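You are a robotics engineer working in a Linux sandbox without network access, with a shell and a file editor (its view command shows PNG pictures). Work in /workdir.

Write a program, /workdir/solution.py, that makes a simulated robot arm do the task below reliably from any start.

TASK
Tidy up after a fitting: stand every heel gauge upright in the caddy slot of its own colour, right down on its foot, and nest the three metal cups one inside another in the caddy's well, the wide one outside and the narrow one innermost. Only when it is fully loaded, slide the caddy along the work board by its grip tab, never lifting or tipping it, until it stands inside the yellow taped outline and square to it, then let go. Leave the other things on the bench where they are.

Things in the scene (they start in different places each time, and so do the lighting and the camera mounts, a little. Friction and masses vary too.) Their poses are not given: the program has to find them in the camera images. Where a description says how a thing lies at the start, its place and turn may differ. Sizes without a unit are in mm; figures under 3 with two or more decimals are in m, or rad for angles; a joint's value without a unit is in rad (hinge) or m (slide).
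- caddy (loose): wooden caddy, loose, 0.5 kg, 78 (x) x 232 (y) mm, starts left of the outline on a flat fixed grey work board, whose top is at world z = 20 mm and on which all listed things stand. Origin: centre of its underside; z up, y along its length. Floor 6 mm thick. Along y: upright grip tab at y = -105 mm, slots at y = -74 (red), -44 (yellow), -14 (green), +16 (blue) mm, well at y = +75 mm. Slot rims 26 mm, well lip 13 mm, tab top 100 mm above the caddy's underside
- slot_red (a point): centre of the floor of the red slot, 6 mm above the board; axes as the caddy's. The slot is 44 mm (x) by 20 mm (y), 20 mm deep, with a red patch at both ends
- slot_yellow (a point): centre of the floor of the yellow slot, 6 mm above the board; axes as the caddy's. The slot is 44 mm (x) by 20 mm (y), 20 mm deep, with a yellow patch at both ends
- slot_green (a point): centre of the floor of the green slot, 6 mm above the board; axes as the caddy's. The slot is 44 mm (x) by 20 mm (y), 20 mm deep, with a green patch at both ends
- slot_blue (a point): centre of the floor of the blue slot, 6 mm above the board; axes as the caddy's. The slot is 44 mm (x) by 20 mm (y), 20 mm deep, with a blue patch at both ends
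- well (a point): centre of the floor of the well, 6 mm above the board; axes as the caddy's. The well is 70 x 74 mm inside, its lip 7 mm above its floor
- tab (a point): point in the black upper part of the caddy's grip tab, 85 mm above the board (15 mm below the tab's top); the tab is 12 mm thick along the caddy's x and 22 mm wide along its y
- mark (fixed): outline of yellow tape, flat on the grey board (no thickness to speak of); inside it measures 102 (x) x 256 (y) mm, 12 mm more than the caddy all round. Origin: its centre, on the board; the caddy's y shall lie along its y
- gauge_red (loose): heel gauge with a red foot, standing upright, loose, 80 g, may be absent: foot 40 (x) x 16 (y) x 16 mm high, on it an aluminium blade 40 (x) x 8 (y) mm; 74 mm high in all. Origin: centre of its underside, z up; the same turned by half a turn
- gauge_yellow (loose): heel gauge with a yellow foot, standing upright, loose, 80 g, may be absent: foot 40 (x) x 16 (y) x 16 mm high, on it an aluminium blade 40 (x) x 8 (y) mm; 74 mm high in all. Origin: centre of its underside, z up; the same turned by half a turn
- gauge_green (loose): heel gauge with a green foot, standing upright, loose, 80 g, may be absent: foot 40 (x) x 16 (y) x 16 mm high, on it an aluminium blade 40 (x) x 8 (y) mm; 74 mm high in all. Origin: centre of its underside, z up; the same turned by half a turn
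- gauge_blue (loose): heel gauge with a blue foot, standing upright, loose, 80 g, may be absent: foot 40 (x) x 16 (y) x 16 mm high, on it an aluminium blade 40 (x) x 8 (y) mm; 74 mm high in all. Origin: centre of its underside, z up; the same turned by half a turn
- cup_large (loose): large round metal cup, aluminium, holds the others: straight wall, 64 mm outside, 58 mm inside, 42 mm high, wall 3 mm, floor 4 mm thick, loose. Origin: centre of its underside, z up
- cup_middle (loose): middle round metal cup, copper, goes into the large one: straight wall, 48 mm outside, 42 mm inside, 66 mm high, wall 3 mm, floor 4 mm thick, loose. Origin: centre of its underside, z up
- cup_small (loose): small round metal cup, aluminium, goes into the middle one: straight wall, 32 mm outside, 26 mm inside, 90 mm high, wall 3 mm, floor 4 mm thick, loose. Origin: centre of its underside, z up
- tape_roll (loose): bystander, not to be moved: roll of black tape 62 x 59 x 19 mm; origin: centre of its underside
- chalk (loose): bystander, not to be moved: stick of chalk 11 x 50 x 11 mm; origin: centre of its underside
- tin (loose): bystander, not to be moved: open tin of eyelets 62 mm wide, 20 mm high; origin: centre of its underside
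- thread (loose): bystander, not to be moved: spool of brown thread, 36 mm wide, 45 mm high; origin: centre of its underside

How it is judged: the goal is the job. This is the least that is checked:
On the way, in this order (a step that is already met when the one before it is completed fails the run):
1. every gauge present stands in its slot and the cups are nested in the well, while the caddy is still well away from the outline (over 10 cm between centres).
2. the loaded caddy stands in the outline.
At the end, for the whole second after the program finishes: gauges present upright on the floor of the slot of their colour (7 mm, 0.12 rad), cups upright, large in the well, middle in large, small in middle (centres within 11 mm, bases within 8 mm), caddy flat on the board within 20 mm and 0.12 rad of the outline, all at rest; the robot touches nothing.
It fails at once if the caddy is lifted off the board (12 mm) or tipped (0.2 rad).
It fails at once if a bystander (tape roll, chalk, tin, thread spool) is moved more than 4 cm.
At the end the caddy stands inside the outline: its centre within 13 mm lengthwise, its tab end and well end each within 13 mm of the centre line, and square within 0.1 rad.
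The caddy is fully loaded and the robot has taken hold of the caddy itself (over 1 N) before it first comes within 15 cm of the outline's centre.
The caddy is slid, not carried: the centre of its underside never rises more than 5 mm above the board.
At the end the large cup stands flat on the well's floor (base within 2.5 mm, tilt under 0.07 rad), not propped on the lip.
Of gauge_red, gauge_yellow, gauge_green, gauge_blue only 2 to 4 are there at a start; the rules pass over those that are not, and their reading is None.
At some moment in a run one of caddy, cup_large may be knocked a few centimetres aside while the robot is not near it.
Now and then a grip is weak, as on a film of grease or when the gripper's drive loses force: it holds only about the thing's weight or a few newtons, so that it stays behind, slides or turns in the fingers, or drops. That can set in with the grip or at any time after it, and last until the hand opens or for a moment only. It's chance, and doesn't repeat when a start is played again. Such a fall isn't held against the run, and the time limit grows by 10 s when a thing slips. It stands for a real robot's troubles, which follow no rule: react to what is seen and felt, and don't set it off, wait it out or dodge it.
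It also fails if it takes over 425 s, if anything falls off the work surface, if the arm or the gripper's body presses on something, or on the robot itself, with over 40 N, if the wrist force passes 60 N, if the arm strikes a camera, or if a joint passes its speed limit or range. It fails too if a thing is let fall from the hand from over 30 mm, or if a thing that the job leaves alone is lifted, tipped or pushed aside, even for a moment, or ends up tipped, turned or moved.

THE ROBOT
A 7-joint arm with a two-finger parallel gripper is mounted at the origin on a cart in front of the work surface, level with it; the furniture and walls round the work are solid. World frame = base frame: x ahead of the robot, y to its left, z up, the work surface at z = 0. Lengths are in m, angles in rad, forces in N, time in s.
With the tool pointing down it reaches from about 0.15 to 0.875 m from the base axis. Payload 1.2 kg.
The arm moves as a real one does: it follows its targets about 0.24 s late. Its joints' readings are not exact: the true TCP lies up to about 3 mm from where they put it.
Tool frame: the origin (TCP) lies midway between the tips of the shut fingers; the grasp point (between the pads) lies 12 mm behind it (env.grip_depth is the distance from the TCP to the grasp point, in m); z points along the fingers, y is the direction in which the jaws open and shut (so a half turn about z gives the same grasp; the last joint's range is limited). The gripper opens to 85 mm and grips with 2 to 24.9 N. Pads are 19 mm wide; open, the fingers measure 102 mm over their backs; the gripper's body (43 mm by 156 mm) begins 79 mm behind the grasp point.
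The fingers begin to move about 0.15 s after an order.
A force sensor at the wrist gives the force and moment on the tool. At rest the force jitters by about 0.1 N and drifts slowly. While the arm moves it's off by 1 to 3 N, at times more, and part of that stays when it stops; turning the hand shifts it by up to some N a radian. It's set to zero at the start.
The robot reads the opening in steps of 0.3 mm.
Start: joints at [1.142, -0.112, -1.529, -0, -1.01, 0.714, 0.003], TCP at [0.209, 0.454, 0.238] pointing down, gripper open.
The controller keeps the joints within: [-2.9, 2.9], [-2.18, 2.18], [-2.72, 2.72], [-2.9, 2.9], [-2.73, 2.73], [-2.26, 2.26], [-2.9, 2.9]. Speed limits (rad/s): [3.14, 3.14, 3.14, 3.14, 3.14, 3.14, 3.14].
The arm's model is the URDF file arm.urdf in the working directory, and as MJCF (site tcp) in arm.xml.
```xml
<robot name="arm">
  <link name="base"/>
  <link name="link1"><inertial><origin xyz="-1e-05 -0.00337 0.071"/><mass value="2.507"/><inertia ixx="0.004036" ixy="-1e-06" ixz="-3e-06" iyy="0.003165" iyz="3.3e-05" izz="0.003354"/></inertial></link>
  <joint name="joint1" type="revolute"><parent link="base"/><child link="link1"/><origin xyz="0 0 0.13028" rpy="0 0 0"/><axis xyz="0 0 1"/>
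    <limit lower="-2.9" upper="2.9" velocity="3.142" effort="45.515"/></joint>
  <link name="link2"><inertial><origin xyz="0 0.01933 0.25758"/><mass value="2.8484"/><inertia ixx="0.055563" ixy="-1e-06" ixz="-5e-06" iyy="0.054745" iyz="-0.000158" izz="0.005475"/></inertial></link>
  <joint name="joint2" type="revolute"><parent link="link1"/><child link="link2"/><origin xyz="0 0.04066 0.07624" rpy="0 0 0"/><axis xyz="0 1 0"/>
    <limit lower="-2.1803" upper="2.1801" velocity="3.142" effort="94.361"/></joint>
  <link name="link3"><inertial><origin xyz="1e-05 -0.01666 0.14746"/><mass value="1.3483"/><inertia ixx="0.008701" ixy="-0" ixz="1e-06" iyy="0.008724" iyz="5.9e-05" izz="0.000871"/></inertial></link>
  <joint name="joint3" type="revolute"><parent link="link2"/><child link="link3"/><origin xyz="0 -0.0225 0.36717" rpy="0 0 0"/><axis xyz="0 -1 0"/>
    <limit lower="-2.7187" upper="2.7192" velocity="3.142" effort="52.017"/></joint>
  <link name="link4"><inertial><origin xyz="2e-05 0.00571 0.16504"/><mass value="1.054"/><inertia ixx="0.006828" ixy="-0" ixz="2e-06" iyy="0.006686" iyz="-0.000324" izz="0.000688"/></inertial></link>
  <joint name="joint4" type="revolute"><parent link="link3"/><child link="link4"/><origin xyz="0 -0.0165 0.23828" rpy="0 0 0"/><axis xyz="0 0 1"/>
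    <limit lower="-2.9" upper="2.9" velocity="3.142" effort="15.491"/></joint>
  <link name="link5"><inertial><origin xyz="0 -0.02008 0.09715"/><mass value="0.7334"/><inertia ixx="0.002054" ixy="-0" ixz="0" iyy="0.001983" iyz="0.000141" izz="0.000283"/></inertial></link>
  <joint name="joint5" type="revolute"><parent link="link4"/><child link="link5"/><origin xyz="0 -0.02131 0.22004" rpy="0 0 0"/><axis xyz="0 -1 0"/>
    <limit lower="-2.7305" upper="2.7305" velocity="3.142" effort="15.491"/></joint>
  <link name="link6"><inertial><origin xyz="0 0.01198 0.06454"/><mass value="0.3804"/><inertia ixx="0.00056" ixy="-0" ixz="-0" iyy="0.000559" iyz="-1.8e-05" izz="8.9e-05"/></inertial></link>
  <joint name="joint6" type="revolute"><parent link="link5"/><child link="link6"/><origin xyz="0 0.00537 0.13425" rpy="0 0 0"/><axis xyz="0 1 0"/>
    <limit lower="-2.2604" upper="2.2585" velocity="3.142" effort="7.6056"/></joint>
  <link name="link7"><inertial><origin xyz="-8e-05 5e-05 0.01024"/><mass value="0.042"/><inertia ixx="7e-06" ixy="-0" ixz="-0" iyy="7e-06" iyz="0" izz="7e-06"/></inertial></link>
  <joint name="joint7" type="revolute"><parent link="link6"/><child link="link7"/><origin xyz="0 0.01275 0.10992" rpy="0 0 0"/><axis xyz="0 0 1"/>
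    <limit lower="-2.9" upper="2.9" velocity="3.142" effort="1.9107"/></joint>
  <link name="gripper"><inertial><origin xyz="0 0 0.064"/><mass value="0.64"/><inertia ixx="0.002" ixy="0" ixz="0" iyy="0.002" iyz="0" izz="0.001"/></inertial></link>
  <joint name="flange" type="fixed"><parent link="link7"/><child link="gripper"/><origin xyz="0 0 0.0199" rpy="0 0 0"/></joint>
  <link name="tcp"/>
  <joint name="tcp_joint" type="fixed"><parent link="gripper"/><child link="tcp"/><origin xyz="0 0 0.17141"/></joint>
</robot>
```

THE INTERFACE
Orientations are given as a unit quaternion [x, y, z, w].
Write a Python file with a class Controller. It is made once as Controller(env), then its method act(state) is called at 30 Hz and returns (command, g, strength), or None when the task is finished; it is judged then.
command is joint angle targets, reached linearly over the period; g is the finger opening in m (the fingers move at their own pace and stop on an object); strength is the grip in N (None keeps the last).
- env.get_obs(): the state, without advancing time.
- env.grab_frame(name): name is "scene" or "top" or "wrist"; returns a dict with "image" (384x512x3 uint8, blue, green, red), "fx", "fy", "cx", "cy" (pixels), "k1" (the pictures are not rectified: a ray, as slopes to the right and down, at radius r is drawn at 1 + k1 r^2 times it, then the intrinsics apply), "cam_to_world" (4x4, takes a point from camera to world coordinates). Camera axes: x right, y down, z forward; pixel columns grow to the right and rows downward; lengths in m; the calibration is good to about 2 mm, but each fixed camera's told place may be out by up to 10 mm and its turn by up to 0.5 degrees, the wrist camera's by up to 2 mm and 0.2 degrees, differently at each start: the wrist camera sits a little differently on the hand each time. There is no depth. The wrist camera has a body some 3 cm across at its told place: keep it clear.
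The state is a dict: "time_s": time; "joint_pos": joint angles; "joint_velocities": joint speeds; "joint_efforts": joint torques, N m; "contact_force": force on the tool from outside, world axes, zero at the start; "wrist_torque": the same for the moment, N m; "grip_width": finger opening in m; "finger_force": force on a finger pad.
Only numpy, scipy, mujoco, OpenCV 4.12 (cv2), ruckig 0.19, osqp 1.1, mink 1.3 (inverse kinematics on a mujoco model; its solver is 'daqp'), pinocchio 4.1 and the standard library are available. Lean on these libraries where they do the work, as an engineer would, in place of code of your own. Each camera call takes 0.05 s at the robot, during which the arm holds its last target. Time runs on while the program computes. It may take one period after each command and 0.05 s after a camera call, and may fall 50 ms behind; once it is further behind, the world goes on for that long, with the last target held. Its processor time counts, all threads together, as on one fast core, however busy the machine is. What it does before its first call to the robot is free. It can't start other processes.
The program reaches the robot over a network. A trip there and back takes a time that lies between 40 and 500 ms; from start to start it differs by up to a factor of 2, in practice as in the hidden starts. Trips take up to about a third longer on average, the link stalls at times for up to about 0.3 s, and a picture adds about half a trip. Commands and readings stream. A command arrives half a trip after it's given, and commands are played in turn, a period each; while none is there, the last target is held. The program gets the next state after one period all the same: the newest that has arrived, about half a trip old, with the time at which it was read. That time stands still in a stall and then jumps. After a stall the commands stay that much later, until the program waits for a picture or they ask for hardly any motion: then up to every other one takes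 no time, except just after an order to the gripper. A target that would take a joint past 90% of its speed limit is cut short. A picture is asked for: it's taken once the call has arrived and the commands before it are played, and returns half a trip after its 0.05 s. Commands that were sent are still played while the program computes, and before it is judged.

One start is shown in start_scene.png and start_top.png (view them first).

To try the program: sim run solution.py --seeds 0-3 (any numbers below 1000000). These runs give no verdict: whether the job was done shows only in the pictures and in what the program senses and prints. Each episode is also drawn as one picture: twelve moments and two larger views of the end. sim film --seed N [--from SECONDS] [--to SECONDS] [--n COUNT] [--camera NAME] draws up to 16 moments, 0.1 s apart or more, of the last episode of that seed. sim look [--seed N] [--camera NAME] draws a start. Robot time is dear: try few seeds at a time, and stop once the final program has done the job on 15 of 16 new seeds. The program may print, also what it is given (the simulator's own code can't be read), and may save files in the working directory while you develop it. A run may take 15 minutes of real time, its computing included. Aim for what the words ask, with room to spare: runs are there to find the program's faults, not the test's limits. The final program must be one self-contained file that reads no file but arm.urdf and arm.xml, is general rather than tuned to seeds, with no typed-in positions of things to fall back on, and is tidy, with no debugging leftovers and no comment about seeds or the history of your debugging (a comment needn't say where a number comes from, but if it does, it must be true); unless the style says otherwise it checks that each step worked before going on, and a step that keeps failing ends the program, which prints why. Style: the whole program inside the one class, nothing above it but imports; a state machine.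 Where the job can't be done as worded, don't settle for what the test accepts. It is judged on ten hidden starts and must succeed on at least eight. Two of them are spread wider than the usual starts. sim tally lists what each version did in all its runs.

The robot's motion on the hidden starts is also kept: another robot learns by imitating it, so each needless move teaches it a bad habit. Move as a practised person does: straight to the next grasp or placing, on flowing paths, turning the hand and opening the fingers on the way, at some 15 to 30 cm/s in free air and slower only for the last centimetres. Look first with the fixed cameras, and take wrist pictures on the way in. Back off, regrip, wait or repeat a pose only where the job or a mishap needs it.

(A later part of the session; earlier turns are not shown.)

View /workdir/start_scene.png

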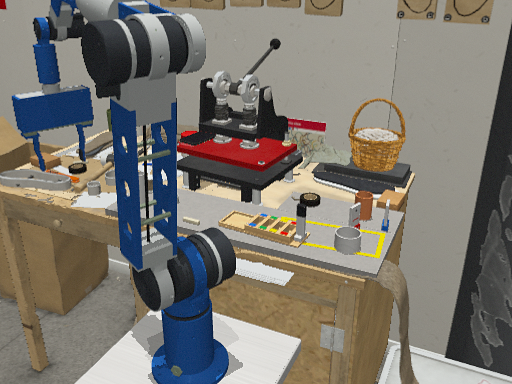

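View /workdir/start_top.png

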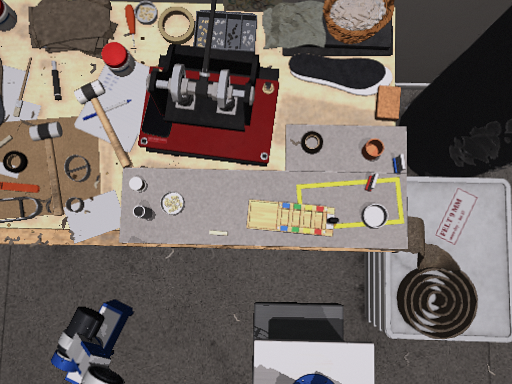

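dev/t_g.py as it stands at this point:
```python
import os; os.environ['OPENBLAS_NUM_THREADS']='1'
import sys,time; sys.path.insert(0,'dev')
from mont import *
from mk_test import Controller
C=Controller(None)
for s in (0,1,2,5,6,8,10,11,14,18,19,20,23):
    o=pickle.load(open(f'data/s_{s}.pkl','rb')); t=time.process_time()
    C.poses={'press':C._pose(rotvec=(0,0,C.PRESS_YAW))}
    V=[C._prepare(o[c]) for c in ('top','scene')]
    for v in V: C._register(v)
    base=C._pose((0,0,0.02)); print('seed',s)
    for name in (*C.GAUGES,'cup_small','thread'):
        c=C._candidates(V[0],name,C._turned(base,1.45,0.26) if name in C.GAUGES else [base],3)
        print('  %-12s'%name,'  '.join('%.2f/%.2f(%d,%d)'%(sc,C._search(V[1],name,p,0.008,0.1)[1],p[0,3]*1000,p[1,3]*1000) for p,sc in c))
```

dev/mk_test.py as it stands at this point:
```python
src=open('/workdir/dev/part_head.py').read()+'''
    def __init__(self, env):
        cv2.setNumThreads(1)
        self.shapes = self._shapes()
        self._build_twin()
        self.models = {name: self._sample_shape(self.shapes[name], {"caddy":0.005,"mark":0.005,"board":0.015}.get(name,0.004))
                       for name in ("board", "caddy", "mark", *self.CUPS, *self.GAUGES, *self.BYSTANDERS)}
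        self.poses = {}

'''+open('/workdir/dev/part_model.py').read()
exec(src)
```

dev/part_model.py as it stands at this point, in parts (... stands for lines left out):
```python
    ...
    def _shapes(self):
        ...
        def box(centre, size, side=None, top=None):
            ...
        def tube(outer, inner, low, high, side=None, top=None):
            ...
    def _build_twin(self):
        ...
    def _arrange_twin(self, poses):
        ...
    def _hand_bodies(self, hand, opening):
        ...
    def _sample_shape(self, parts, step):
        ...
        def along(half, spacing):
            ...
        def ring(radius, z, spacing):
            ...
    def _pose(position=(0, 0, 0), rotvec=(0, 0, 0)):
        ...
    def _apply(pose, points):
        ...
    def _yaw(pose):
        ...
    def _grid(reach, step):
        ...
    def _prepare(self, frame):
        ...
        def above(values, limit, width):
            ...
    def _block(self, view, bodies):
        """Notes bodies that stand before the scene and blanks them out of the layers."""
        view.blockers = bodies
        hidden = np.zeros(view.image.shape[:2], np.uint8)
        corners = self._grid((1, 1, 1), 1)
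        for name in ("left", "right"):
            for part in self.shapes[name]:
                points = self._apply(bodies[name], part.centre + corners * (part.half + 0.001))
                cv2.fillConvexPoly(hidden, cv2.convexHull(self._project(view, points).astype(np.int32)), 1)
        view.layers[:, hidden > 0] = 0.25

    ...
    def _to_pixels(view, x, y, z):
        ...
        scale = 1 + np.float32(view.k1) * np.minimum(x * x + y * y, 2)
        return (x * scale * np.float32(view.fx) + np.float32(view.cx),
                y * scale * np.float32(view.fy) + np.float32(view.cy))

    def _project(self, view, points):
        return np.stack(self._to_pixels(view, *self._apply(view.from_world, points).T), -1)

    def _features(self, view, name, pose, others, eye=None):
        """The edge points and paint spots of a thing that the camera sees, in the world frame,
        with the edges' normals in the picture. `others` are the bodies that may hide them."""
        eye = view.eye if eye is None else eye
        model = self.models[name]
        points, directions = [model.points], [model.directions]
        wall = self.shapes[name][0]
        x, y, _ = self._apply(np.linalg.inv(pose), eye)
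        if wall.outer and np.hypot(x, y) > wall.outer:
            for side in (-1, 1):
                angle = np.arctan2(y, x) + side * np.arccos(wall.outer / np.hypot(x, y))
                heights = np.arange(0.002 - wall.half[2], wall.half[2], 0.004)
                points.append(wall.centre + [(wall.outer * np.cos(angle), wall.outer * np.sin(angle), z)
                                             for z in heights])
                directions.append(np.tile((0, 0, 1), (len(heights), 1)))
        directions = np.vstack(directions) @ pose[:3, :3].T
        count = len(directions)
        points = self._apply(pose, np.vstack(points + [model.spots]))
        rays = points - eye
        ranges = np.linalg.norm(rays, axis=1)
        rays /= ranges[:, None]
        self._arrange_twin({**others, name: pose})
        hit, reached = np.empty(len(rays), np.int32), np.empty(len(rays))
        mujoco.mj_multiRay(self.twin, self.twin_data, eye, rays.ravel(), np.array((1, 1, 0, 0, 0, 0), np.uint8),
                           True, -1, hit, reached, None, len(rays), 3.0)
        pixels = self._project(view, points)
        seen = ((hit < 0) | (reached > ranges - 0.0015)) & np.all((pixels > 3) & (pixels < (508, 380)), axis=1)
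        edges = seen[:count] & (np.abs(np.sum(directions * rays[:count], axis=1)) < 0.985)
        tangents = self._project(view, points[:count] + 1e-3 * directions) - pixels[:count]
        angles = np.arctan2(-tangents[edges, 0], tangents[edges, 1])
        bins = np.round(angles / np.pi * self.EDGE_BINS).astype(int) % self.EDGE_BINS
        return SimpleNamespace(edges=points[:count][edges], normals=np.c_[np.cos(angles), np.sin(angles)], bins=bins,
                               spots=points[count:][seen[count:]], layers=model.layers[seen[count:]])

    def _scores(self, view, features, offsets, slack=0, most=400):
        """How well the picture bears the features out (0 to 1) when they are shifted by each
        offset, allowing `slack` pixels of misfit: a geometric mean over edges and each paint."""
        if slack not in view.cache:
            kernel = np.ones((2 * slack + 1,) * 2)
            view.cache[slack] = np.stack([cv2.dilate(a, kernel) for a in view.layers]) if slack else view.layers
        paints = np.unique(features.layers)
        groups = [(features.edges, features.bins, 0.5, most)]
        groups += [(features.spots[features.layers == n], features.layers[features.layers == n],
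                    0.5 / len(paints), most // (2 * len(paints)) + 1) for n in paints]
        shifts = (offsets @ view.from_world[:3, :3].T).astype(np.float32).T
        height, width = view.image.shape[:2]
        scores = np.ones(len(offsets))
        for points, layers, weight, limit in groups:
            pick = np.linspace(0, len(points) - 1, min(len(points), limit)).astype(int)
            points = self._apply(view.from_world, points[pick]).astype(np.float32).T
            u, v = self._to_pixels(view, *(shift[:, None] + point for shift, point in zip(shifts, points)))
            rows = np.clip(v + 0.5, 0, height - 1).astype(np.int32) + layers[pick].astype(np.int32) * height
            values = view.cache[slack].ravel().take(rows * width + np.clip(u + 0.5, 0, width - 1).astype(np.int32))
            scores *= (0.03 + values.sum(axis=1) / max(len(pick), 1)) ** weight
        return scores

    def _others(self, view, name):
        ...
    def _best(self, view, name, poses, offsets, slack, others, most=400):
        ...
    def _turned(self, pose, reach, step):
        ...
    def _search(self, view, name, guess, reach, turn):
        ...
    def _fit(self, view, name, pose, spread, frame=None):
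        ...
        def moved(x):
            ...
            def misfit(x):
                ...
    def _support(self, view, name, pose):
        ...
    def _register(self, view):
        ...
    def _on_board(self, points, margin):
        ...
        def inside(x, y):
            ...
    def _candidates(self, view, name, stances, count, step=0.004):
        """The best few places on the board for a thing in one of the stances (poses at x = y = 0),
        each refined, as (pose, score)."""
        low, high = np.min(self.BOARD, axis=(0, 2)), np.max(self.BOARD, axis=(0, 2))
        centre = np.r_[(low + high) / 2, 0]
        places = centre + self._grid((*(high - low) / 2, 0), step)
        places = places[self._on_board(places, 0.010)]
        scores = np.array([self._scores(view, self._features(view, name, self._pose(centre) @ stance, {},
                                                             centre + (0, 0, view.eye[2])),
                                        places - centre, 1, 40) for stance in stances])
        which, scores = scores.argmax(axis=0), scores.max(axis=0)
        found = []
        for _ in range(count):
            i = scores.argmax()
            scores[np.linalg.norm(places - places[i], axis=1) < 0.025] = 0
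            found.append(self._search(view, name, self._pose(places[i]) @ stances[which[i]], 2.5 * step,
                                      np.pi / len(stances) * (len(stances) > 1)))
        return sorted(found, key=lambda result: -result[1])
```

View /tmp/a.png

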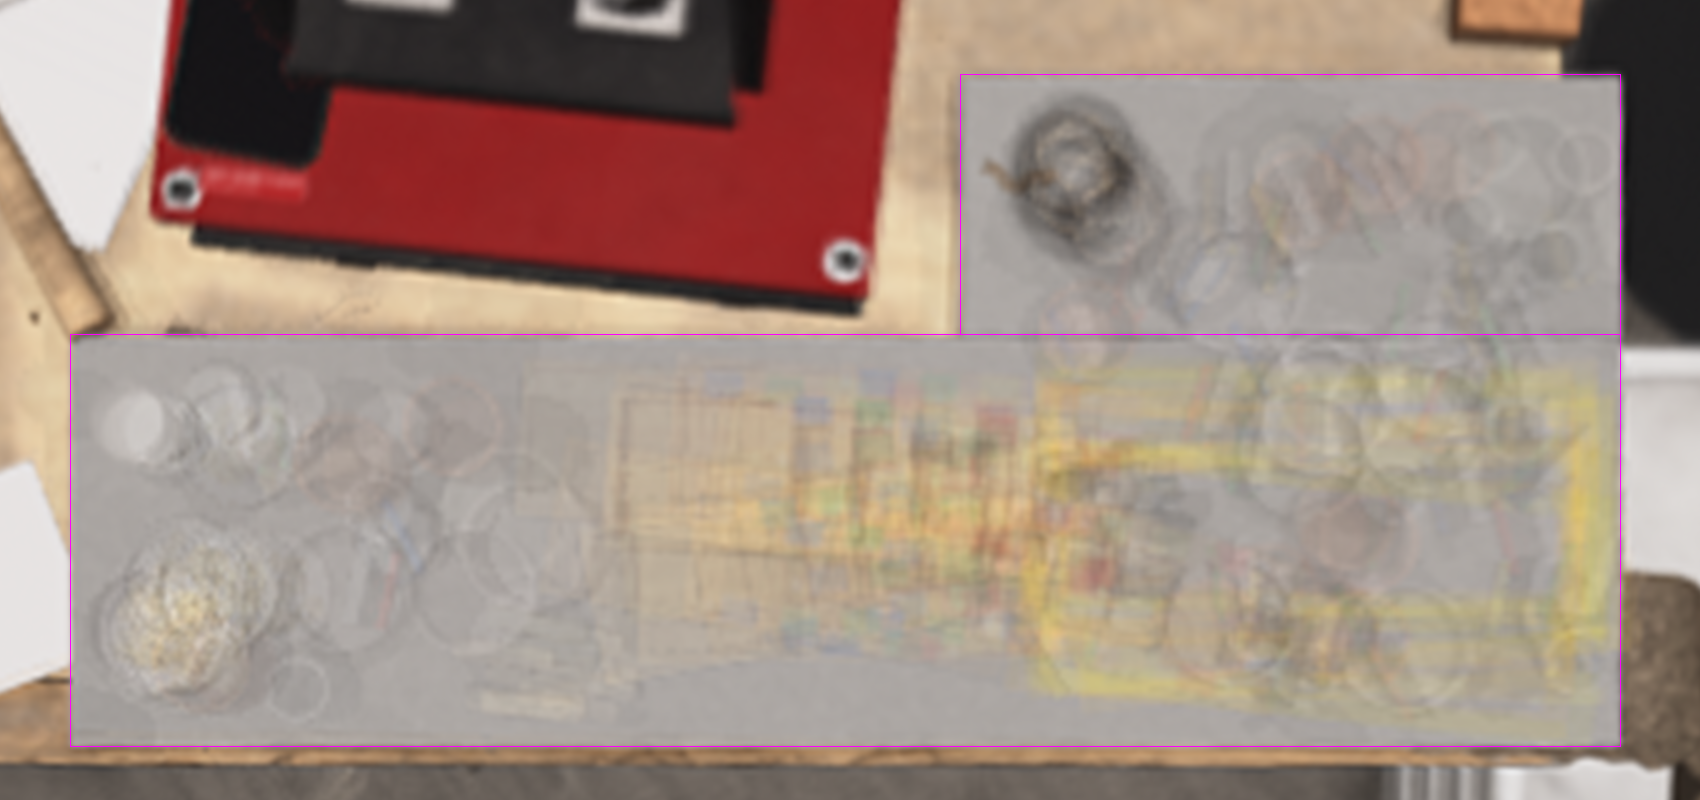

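```bash
cd /workdir; python - <<'E'
p='dev/part_model.py'; s=open(p).read()
s=s.replace('''        view.blockers = bodies
''','''        view.blockers = {name: pose for name, pose in bodies.items() if name != "camera"}
''')
s=s.replace('''        paints = np.unique(features.layers)
        groups = [(features.edges, features.bins, 0.5, most)]
        groups += [(features.spots[features.layers == n], features.layers[features.layers == n],
                    0.5 / len(paints), most // (2 * len(paints)) + 1) for n in paints]
''','''        paints = np.unique(features.layers)
        shares = np.array([1 if self.PAINTS[n - self.EDGE_BINS] in ("metal", "shiny") else 2.5 for n in paints])
        groups = [(features.edges, features.bins, 0.5, most)]
        groups += [(features.spots[features.layers == n], features.layers[features.layers == n],
                    0.5 * share / shares.sum(), most // len(paints) + 1) for n, share in zip(paints, shares)]
''')
a=s.index("        centre = np.r_[(low"); b=s.index("        which, scores =")
s=s[:a]+'''        places = np.r_[(low + high) / 2, 0] + self._grid((*(high - low) / 2, 0), step)
        places = places[self._on_board(places, 0.010)]
        places = places[np.argsort(places[:, 1])]
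        scores = []
        for strip in np.array_split(places, 5):
            centre = strip.mean(axis=0)
            scores.append([self._scores(view, self._features(view, name, self._pose(centre) @ stance, {}),
                                        strip - centre, 1, 36) for stance in stances])
        scores = np.hstack(scores)
'''+s[b:]
s=s.replace("pose, others, eye=None):","pose, others):").replace("        eye = view.eye if eye is None else eye\n        model = self.models[name]","        eye, model = view.eye, self.models[name]")
open(p,'w').write(s)
E
time python dev/t_g.py | grep -v -E "small|thread";python dev/t_w.py
```

View /tmp/a.png

```text
seed 0
  gauge_red    0.52/0.62(567,-151)  0.27/0.17(582,26)  0.25/0.13(518,32)
  gauge_yellow 0.55/0.63(451,-99)  0.41/0.18(467,11)  0.40/0.41(594,-195)
  gauge_green  0.55/0.57(481,-43)  0.41/0.39(472,-61)  0.19/0.20(517,123)
  gauge_blue   0.50/0.47(597,-59)  0.32/0.17(593,142)  0.23/0.16(517,141)
seed 1
  gauge_red    0.54/0.58(561,-89)  0.29/0.12(483,64)  0.23/0.20(539,74)
  gauge_yellow 0.59/0.49(545,-191)  0.43/0.32(429,-192)  0.41/0.23(445,14)
  gauge_green  0.55/0.68(435,-79)  0.40/0.65(427,-75)  0.25/0.21(527,153)
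  gauge_blue   0.61/0.53(501,366)  0.29/0.18(517,184)  0.24/0.17(455,174)
seed 2
  gauge_red    0.29/0.08(491,62)  0.26/0.09(508,59)  0.23/0.13(557,60)
  gauge_yellow 0.54/0.56(663,-71)  0.45/0.31(521,-228)  0.40/0.21(469,26)
  gauge_green  0.54/0.64(480,-215)  0.41/0.66(475,-212)  0.29/0.33(515,-223)
  gauge_blue   0.27/0.15(512,169)  0.27/0.16(586,164)  0.23/0.15(506,185)
seed 5
  gauge_red    0.61/0.12(471,372)  0.35/0.12(491,384)  0.27/0.12(537,-3)
  gauge_yellow 0.54/0.68(451,-207)  0.53/0.26(533,-86)  0.42/0.15(437,16)
  gauge_green  0.49/0.60(533,-205)  0.47/0.62(535,-205)  0.30/0.13(555,56)
  gauge_blue   0.54/0.59(625,-37)  0.50/0.60(627,-37)  0.24/0.15(491,132)
seed 6
  gauge_red    0.55/0.56(434,-131)  0.25/0.10(499,4)  0.24/0.13(551,-1)
  gauge_yellow 0.56/0.66(611,-165)  0.49/0.23(599,-3)  0.47/0.23(599,28)
  gauge_green  0.51/0.44(649,-69)  0.42/0.41(655,-70)  0.25/0.12(579,60)
  gauge_blue   0.48/0.66(525,-153)  0.25/0.16(499,119)  0.22/0.10(510,90)
seed 8
  gauge_red    0.55/0.38(569,-33)  0.25/0.10(511,52)  0.21/0.13(557,60)
  gauge_yellow 0.57/0.65(471,-181)  0.45/0.41(599,-181)  0.41/0.27(593,-10)
  gauge_green  0.60/0.59(601,-181)  0.23/0.19(553,116)  0.18/0.12(486,145)
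  gauge_blue   0.31/0.15(503,170)  0.26/0.20(538,174)  0.24/0.16(554,149)
seed 10
  gauge_red    0.54/0.48(489,6)  0.45/0.48(497,8)  0.27/0.14(509,102)
  gauge_yellow 0.53/0.62(445,40)  0.39/0.27(443,0)  0.39/0.29(490,19)
  gauge_green  0.56/0.55(565,-181)  0.28/0.15(591,184)  0.21/0.34(587,-161)
  gauge_blue   0.61/0.66(689,-109)  0.30/0.11(595,196)  0.24/0.10(513,220)
seed 11
  gauge_red    0.59/0.61(505,-189)  0.30/0.09(507,62)  0.28/0.18(563,56)
  gauge_yellow 0.53/0.35(423,-215)  0.44/0.31(439,-6)  0.42/0.17(443,32)
  gauge_green  0.51/0.62(611,-135)  0.25/0.19(507,151)  0.24/0.22(578,142)
  gauge_blue   0.28/0.18(524,167)  0.27/0.10(503,180)  0.26/0.21(574,170)
seed 14
  gauge_red    0.27/0.14(487,14)  0.23/0.14(551,21)  0.20/0.15(539,15)
  gauge_yellow 0.43/0.65(645,-73)  0.42/0.22(455,16)  0.40/0.29(467,-162)
  gauge_green  0.41/0.30(543,-53)  0.29/0.19(549,88)  0.26/0.24(548,96)
  gauge_blue   0.27/0.24(545,113)  0.26/0.22(534,129)  0.23/0.14(471,118)
seed 18
  gauge_red    0.28/0.13(523,14)  0.28/0.19(459,24)  0.19/0.18(502,14)
  gauge_yellow 0.60/0.67(465,-61)  0.50/0.21(593,-10)  0.48/0.34(593,-41)
  gauge_green  0.53/0.23(555,430)  0.41/0.24(563,431)  0.32/0.15(529,74)
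  gauge_blue   0.26/0.25(525,127)  0.25/0.21(523,102)  0.25/0.18(461,140)
seed 19
  gauge_red    0.29/0.16(438,-50)  0.29/0.19(441,-47)  0.26/0.11(495,-61)
  gauge_yellow 0.50/0.61(665,-43)  0.44/0.21(547,-40)  0.40/0.27(443,-95)
  gauge_green  0.55/0.33(663,-119)  0.24/0.20(660,-136)  0.22/0.20(677,-125)
  gauge_blue   0.24/0.18(524,31)  0.21/0.20(513,56)  0.21/0.19(459,53)
seed 20
  gauge_red    0.52/0.59(633,0)  0.26/0.13(455,38)  0.24/0.18(520,55)
  gauge_yellow 0.55/0.67(649,-215)  0.40/0.36(569,-168)  0.33/0.42(424,-19)
  gauge_green  0.45/0.61(507,-123)  0.30/0.30(527,104)  0.24/0.19(449,155)
  gauge_blue   0.34/0.20(451,162)  0.32/0.26(524,139)  0.30/0.67(613,-163)
seed 23
  gauge_red    0.29/0.23(527,108)  0.25/0.21(520,92)  0.23/0.14(444,94)
  gauge_yellow 0.59/0.52(633,-171)  0.45/0.41(463,-113)  0.41/0.38(461,-83)
  gauge_green  0.59/0.60(461,-115)  0.55/0.60(471,-111)  0.45/0.60(455,-116)
  gauge_blue   0.59/0.51(603,30)  0.31/0.13(467,208)  0.24/0.20(531,196)
caddy [547.7915 115.642   20.    ] -0.07309281553638647
mark [519.1735 -81.6931  20.0001] 0.05748347346859441
gauge_red [ 565.8816 -148.9192   20.    ] -0.2784936175430339
gauge_yellow [448.3622 -98.0827  20.    ] -0.12576828473173593
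gauge_green [481.7927 -44.0723  20.    ] 0.1260309979297182
gauge_blue [595.4202 -59.9961  20.    ] 0.4601090158977925
cup_large [499.7022 301.7278  20.    ] 1.5546432661672544e-06
cup_middle [ 679.5403 -106.6676   20.    ] 1.6854846085318832e-06
cup_small [ 679.2867 -199.9036   20.    ] -1.8726319002878748e-07
caddy large0  [545.3415 111.8334  20.2046] yaw -0.0728 [0.001  0.0187] 0.77 0.91 224 t 0.043 0.014
caddy large1  [545.4082 111.9559  20.3169] yaw -0.0720 [0.0002 0.0181] 0.77 0.91 225 t 0.043 0.015
caddy caddy0  [545.6767 113.1458  19.9114] yaw -0.0749 [-0.0003 -0.0011] 0.77 0.93 469 t 0.058 0.017
caddy caddy1  [545.8142 113.1804  19.9579] yaw -0.0758 [ 0.0021 -0.0008] 0.76 0.93 446 t 0.053 0.018
caddy well0   [545.4742 113.1142  20.2502] yaw -0.0785 [ 0.01   -0.0009] 0.77 0.92 387 t 0.057 0.016
caddy well1   [545.3101 113.0226  19.9998] yaw -0.0783 [ 0.0109 -0.0008] 0.76 0.92 372 t 0.062 0.016
caddy red0    [545.802  113.5708  19.7685] yaw -0.0753 [0.0052 0.0045] 0.76 0.94 419 t 0.062 0.016
caddy red1    [545.9112 113.5876  19.9202] yaw -0.0749 [0.0042 0.0042] 0.75 0.91 409 t 0.052 0.017
caddy green0  [546.4204 113.9622  19.5541] yaw -0.0789 [-0.0019 -0.0068] 0.76 0.93 387 t 0.048 0.016
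caddy green1  [546.0446 113.8863  19.5368] yaw -0.0760 [ 0.0072 -0.0055] 0.77 0.92 305 t 0.048 0.017
caddy blue0   [545.3777 114.4744  19.5991] yaw -0.0791 [ 0.0081 -0.01  ] 0.74 0.93 352 t 0.047 0.018
caddy blue1   [545.3459 114.4749  19.7104] yaw -0.0789 [ 0.0074 -0.0099] 0.75 0.93 340 t 0.048 0.016
caddy tab0    [547.4599 115.2811  18.9129] yaw -0.0756 [ 0.0026 -0.0071] 0.74 0.91 283 t 0.051 0.015
caddy tab1    [547.7016 114.9278  19.0696] yaw -0.0776 [ 0.0012 -0.0051] 0.79 0.93 267 t 0.050 0.017
caddy low     [545.7581 112.5208  19.8595] yaw -0.0759 [0.0025 0.0154] 0.83 0.97 214 t 0.081 0.017
mark red0    [516.8207 -95.3647  21.7935] yaw 0.0496 [0.0006 0.0015] 0.87 0.94 144 t 0.029 0.014
mark red1    [516.1858 -83.7483  21.5799] yaw 0.0495 [0.0019 0.0015] 0.86 0.96 164 t 0.029 0.012
mark green0  [516.2982 -84.0996  21.247 ] yaw 0.0494 [ 0.002  -0.0001] 0.88 0.97 227 t 0.042 0.012
mark green1  [516.3072 -84.0902  21.2493] yaw 0.0495 [0.0031 0.0004] 0.88 0.96 230 t 0.040 0.012
mark blue0   [516.4159 -83.7274  21.7472] yaw 0.0493 [ 0.0041 -0.    ] 0.77 0.90 154 t 0.028 0.012
mark blue1   [516.486  -83.5835  21.8721] yaw 0.0498 [0.0024 0.0007] 0.80 0.91 152 t 0.029 0.013
gauge_red red0    [ 563.1838 -154.3791   17.9853] yaw -0.3539 [0.0013 0.0016] 0.85 0.99 68 t 0.010 0.010
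gauge_red red1    [ 563.2498 -154.1942   18.0991] yaw -0.3559 [0.0023 0.002 ] 0.85 0.99 79 t 0.010 0.010
gauge_red green0  [ 563.6647 -152.7708   20.4389] yaw -0.3482 [0.001  0.0121] 0.76 0.96 119 t 0.012 0.014
gauge_red green1  [ 563.6499 -152.8988   20.171 ] yaw -0.3477 [0.0005 0.0128] 0.71 0.98 119 t 0.010 0.014
gauge_red blue0   [ 562.2289 -154.552    16.0692] yaw -0.3580 [-0.0011 -0.    ] 0.56 0.81 119 t 0.011 0.014
gauge_red blue1   [ 561.6361 -154.9409   14.962 ] yaw -0.3507 [-0.0007 -0.0025] 0.59 0.86 119 t 0.011 0.012
gauge_red mid0    [ 560.3024 -151.5911   15.7009] yaw -0.3408 [-0.0002  0.0002] 0.65 0.82 97 t 0.010 0.012
gauge_red mid1    [ 560.917  -151.6307   16.2526] yaw -0.3474 [-0.0002  0.0024] 0.58 0.83 94 t 0.010 0.013
gauge_red small0  [ 563.3228 -150.5353   18.5101] yaw -0.3455 [-0.0006 -0.    ] 0.77 0.98 104 t 0.010 0.011
gauge_red small1  [ 562.5016 -150.147    17.4273] yaw -0.3550 [-0.0004  0.0015] 0.86 0.98 83 t 0.010 0.010
gauge_red tab0    [ 565.5457 -153.6301   12.3353] yaw -0.3385 [-0.0001 -0.0028] 0.65 0.91 84 t 0.009 0.013
gauge_red tab1    [ 565.6252 -152.9426   17.5149] yaw -0.3701 [-0.0001 -0.0001] 0.65 0.84 49 t 0.007 0.010
gauge_yellow caddy0  [ 444.6761 -103.9479   17.0038] yaw -0.1514 [ 0.0001 -0.0004] 0.72 0.86 92 t 0.008 0.011
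gauge_yellow caddy1  [ 444.6263 -103.74     16.7585] yaw -0.1544 [-0.001 -0.002] 0.77 0.93 107 t 0.008 0.011
gauge_yellow red0    [ 444.2962 -102.669    16.4013] yaw -0.1515 [-0.0015 -0.0015] 0.67 0.88 106 t 0.010 0.011
gauge_yellow red1    [ 444.9188 -102.1272   17.1814] yaw -0.1414 [-0.0015 -0.0003] 0.66 0.84 106 t 0.010 0.010
gauge_yellow green0  [ 444.8122 -101.932    14.0711] yaw -0.1655 [-0.0045 -0.0013] 0.69 0.92 120 t 0.011 0.015
gauge_yellow green1  [ 445.2073 -101.6813   14.8377] yaw -0.1561 [-0.0013 -0.0005] 0.66 0.87 120 t 0.012 0.011
gauge_yellow blue0   [ 443.514  -101.7151   15.6467] yaw -0.1625 [0.001  0.0001] 0.72 0.92 69 t 0.009 0.013
gauge_yellow blue1   [ 441.8387 -102.0979   13.7307] yaw -0.1647 [0.0006 0.0002] 0.74 0.94 66 t 0.009 0.012
gauge_yellow tab0    [448.0685 -99.5452  18.0714] yaw -0.1507 [-0.001   0.0013] 0.62 0.89 122 t 0.011 0.012
gauge_yellow tab1    [ 447.8867 -100.0221   16.0815] yaw -0.1525 [-0.006   0.0008] 0.67 0.89 121 t 0.011 0.012
gauge_green caddy0  [475.7026 -50.3116  15.3017] yaw 0.1075 [ 0.0004 -0.0016] 0.64 0.83 104 t 0.010 0.012
gauge_green caddy1  [476.5908 -49.0513  16.8093] yaw 0.1271 [-0.0011 -0.0011] 0.61 0.81 106 t 0.011 0.012
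gauge_green red0    [475.5269 -48.2997  14.9313] yaw 0.1160 [-0.0001 -0.0042] 0.65 0.89 121 t 0.011 0.013
gauge_green red1    [475.3553 -48.2079  14.6913] yaw 0.1131 [ 0.0002 -0.0019] 0.67 0.89 122 t 0.012 0.013
gauge_green green0  [478.6819 -46.2567  18.1988] yaw 0.0542 [ 0.0011 -0.0023] 0.64 0.80 115 t 0.011 0.014
gauge_green green1  [478.4795 -47.0389  18.6377] yaw 0.0951 [0.0007 0.0011] 0.63 0.82 123 t 0.012 0.012
gauge_green blue0   [475.9912 -46.7971  16.4373] yaw 0.0970 [ 0.0001 -0.0115] 0.57 0.83 60 t 0.011 0.015
gauge_green tab0    [479.079  -44.9781  14.2041] yaw 0.1011 [-0.0058  0.0061] 0.46 0.69 120 t 0.011 0.013
gauge_green tab1    [479.6607 -45.4297  14.0583] yaw 0.1013 [-0.0089  0.0075] 0.52 0.75 116 t 0.011 0.013
gauge_blue caddy0  [592.0284 -66.4183  15.6045] yaw 0.4366 [ 0.0017 -0.003 ] 0.75 0.93 110 t 0.010 0.010
gauge_blue caddy1  [591.9275 -66.3859  15.2472] yaw 0.4339 [ 0.0009 -0.0016] 0.74 0.95 120 t 0.010 0.012
gauge_blue red0    [591.9429 -65.2001  13.761 ] yaw 0.4305 [ 0.0015 -0.002 ] 0.70 0.93 120 t 0.011 0.013
gauge_blue red1    [591.9683 -64.9737  13.5592] yaw 0.4340 [ 0.0004 -0.0037] 0.70 0.93 120 t 0.012 0.013
gauge_blue green0  [593.3085 -63.2342  15.3788] yaw 0.4308 [ 0.0024 -0.0034] 0.72 1.00 60 t 0.012 0.012
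gauge_blue green1  [592.9886 -63.3617  15.1293] yaw 0.4279 [ 0.0076 -0.0022] 0.73 1.00 67 t 0.012 0.015
gauge_blue blue0   [592.1004 -62.9854  17.3785] yaw 0.4233 [ 0.0025 -0.002 ] 0.74 0.93 105 t 0.010 0.010
gauge_blue blue1   [591.9724 -63.1877  17.1849] yaw 0.4268 [0.0014 0.0003] 0.65 0.91 123 t 0.011 0.013
gauge_blue mid0    [590.0809 -60.4666  15.9512] yaw 0.4308 [-0.0012  0.0046] 0.75 0.93 120 t 0.010 0.013
gauge_blue mid1    [589.7109 -60.2185  15.6233] yaw 0.4285 [-0.0026  0.0028] 0.76 0.93 117 t 0.011 0.013
gauge_blue small0  [591.8293 -60.1213  18.2346] yaw 0.4431 [ 0.0002 -0.0007] 0.67 0.82 78 t 0.010 0.013
gauge_blue small1  [591.9671 -60.165   18.3999] yaw 0.4372 [ 0.0003 -0.0004] 0.67 0.85 81 t 0.008 0.013
gauge_blue tab0    [594.7686 -61.9536  16.3288] yaw 0.4444 [0.0014 0.0011] 0.78 0.98 93 t 0.011 0.011
gauge_blue tab1    [594.6195 -62.476   18.5341] yaw 0.4208 [-0.0019  0.0072] 0.70 0.93 103 t 0.011 0.013
cup_large start   [502.9033 290.8385  15.2981] yaw -0.0000 [-0.0012  0.0006] 0.78 0.94 50 t 0.003 0.013
cup_large left0   [497.2909 295.743   17.3697] yaw 0.0004 [0.0092 0.0028] 0.64 0.82 152 t 0.003 0.015
cup_large left1   [497.3011 296.2573  17.945 ] yaw 0.0000 [0.0053 0.0006] 0.75 0.90 164 t 0.003 0.014
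cup_large large0  [497.4006 297.2904  18.4494] yaw 0.0002 [0.009  0.0007] 0.71 0.86 162 t 0.004 0.015
cup_large large1  [497.3251 297.3851  18.3168] yaw 0.0001 [0.0078 0.0003] 0.67 0.83 157 t 0.005 0.015
cup_large caddy0  [497.7095 299.111   18.3389] yaw 0.0001 [0.0035 0.001 ] 0.79 0.94 129 t 0.003 0.013
cup_large caddy1  [497.6047 299.3146  18.1679] yaw -0.0000 [0.0033 0.0003] 0.81 0.94 123 t 0.003 0.012
cup_large well0   [497.1123 298.9242  18.1665] yaw 0.0000 [0.0043 0.0005] 0.82 0.93 86 t 0.004 0.012
cup_large well1   [497.3453 298.5793  18.638 ] yaw -0.0000 [0.0037 0.    ] 0.83 0.91 82 t 0.004 0.013
cup_middle red0    [ 676.9375 -112.3783   17.3306] yaw 0.0000 [0.0029 0.0009] 0.87 0.97 70 t 0.003 0.012
cup_middle red1    [ 677.0855 -112.3555   17.075 ] yaw -0.0000 [0.0016 0.0002] 0.86 0.97 82 t 0.003 0.012
cup_middle blue0   [ 676.587  -111.3027   17.3073] yaw 0.0001 [0.0053 0.001 ] 0.83 0.98 116 t 0.003 0.012
cup_middle blue1   [ 676.4604 -111.0811   17.6555] yaw 0.0001 [0.0061 0.0007] 0.86 0.99 135 t 0.004 0.013
cup_middle mid0    [ 676.0173 -109.0463   18.1038] yaw -0.0001 [ 0.0074 -0.0006] 0.76 0.92 133 t 0.004 0.013
cup_middle mid1    [ 675.9777 -109.0374   18.088 ] yaw 0.0000 [0.0058 0.0002] 0.77 0.93 132 t 0.003 0.012
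cup_middle small0  [ 676.3111 -107.6875   17.6734] yaw -0.0001 [ 0.0043 -0.0013] 0.86 0.98 128 t 0.004 0.011
cup_middle small1  [ 676.2764 -107.7466   17.8419] yaw -0.0001 [ 0.0062 -0.0011] 0.87 0.98 128 t 0.003 0.011
cup_middle tab0    [ 679.0448 -110.0085   18.3883] yaw 0.0000 [-0.0009  0.0019] 0.85 0.98 131 t 0.004 0.011
cup_middle tab1    [ 679.5082 -110.4441   18.1797] yaw 0.0000 [-0.0009  0.0041] 0.85 0.99 126 t 0.003 0.013
cup_small blue0   [ 674.154  -205.4779   17.9133] yaw 0.0000 [0.0027 0.0013] 0.89 0.99 84 t 0.004 0.013
cup_small blue1   [ 674.0792 -205.7258   17.2256] yaw -0.0000 [ 0.0028 -0.001 ] 0.87 0.99 98 t 0.004 0.011
cup_small mid0    [ 672.9391 -203.5353   17.2064] yaw -0.0000 [ 0.003  -0.0002] 0.69 0.87 102 t 0.003 0.011
cup_small mid1    [ 673.167  -203.2992   17.822 ] yaw 0.0000 [0.0028 0.0014] 0.71 0.88 101 t 0.004 0.013
cup_small small0  [ 673.3265 -201.8822   17.3702] yaw 0.0000 [0.0051 0.0004] 0.64 0.82 101 t 0.004 0.012
cup_small small1  [ 673.4528 -201.8535   17.5273] yaw 0.0000 [0.0048 0.0005] 0.62 0.76 101 t 0.003 0.012

real	0m9.146s
user	0m8.924s
sys	0m0.189s
```

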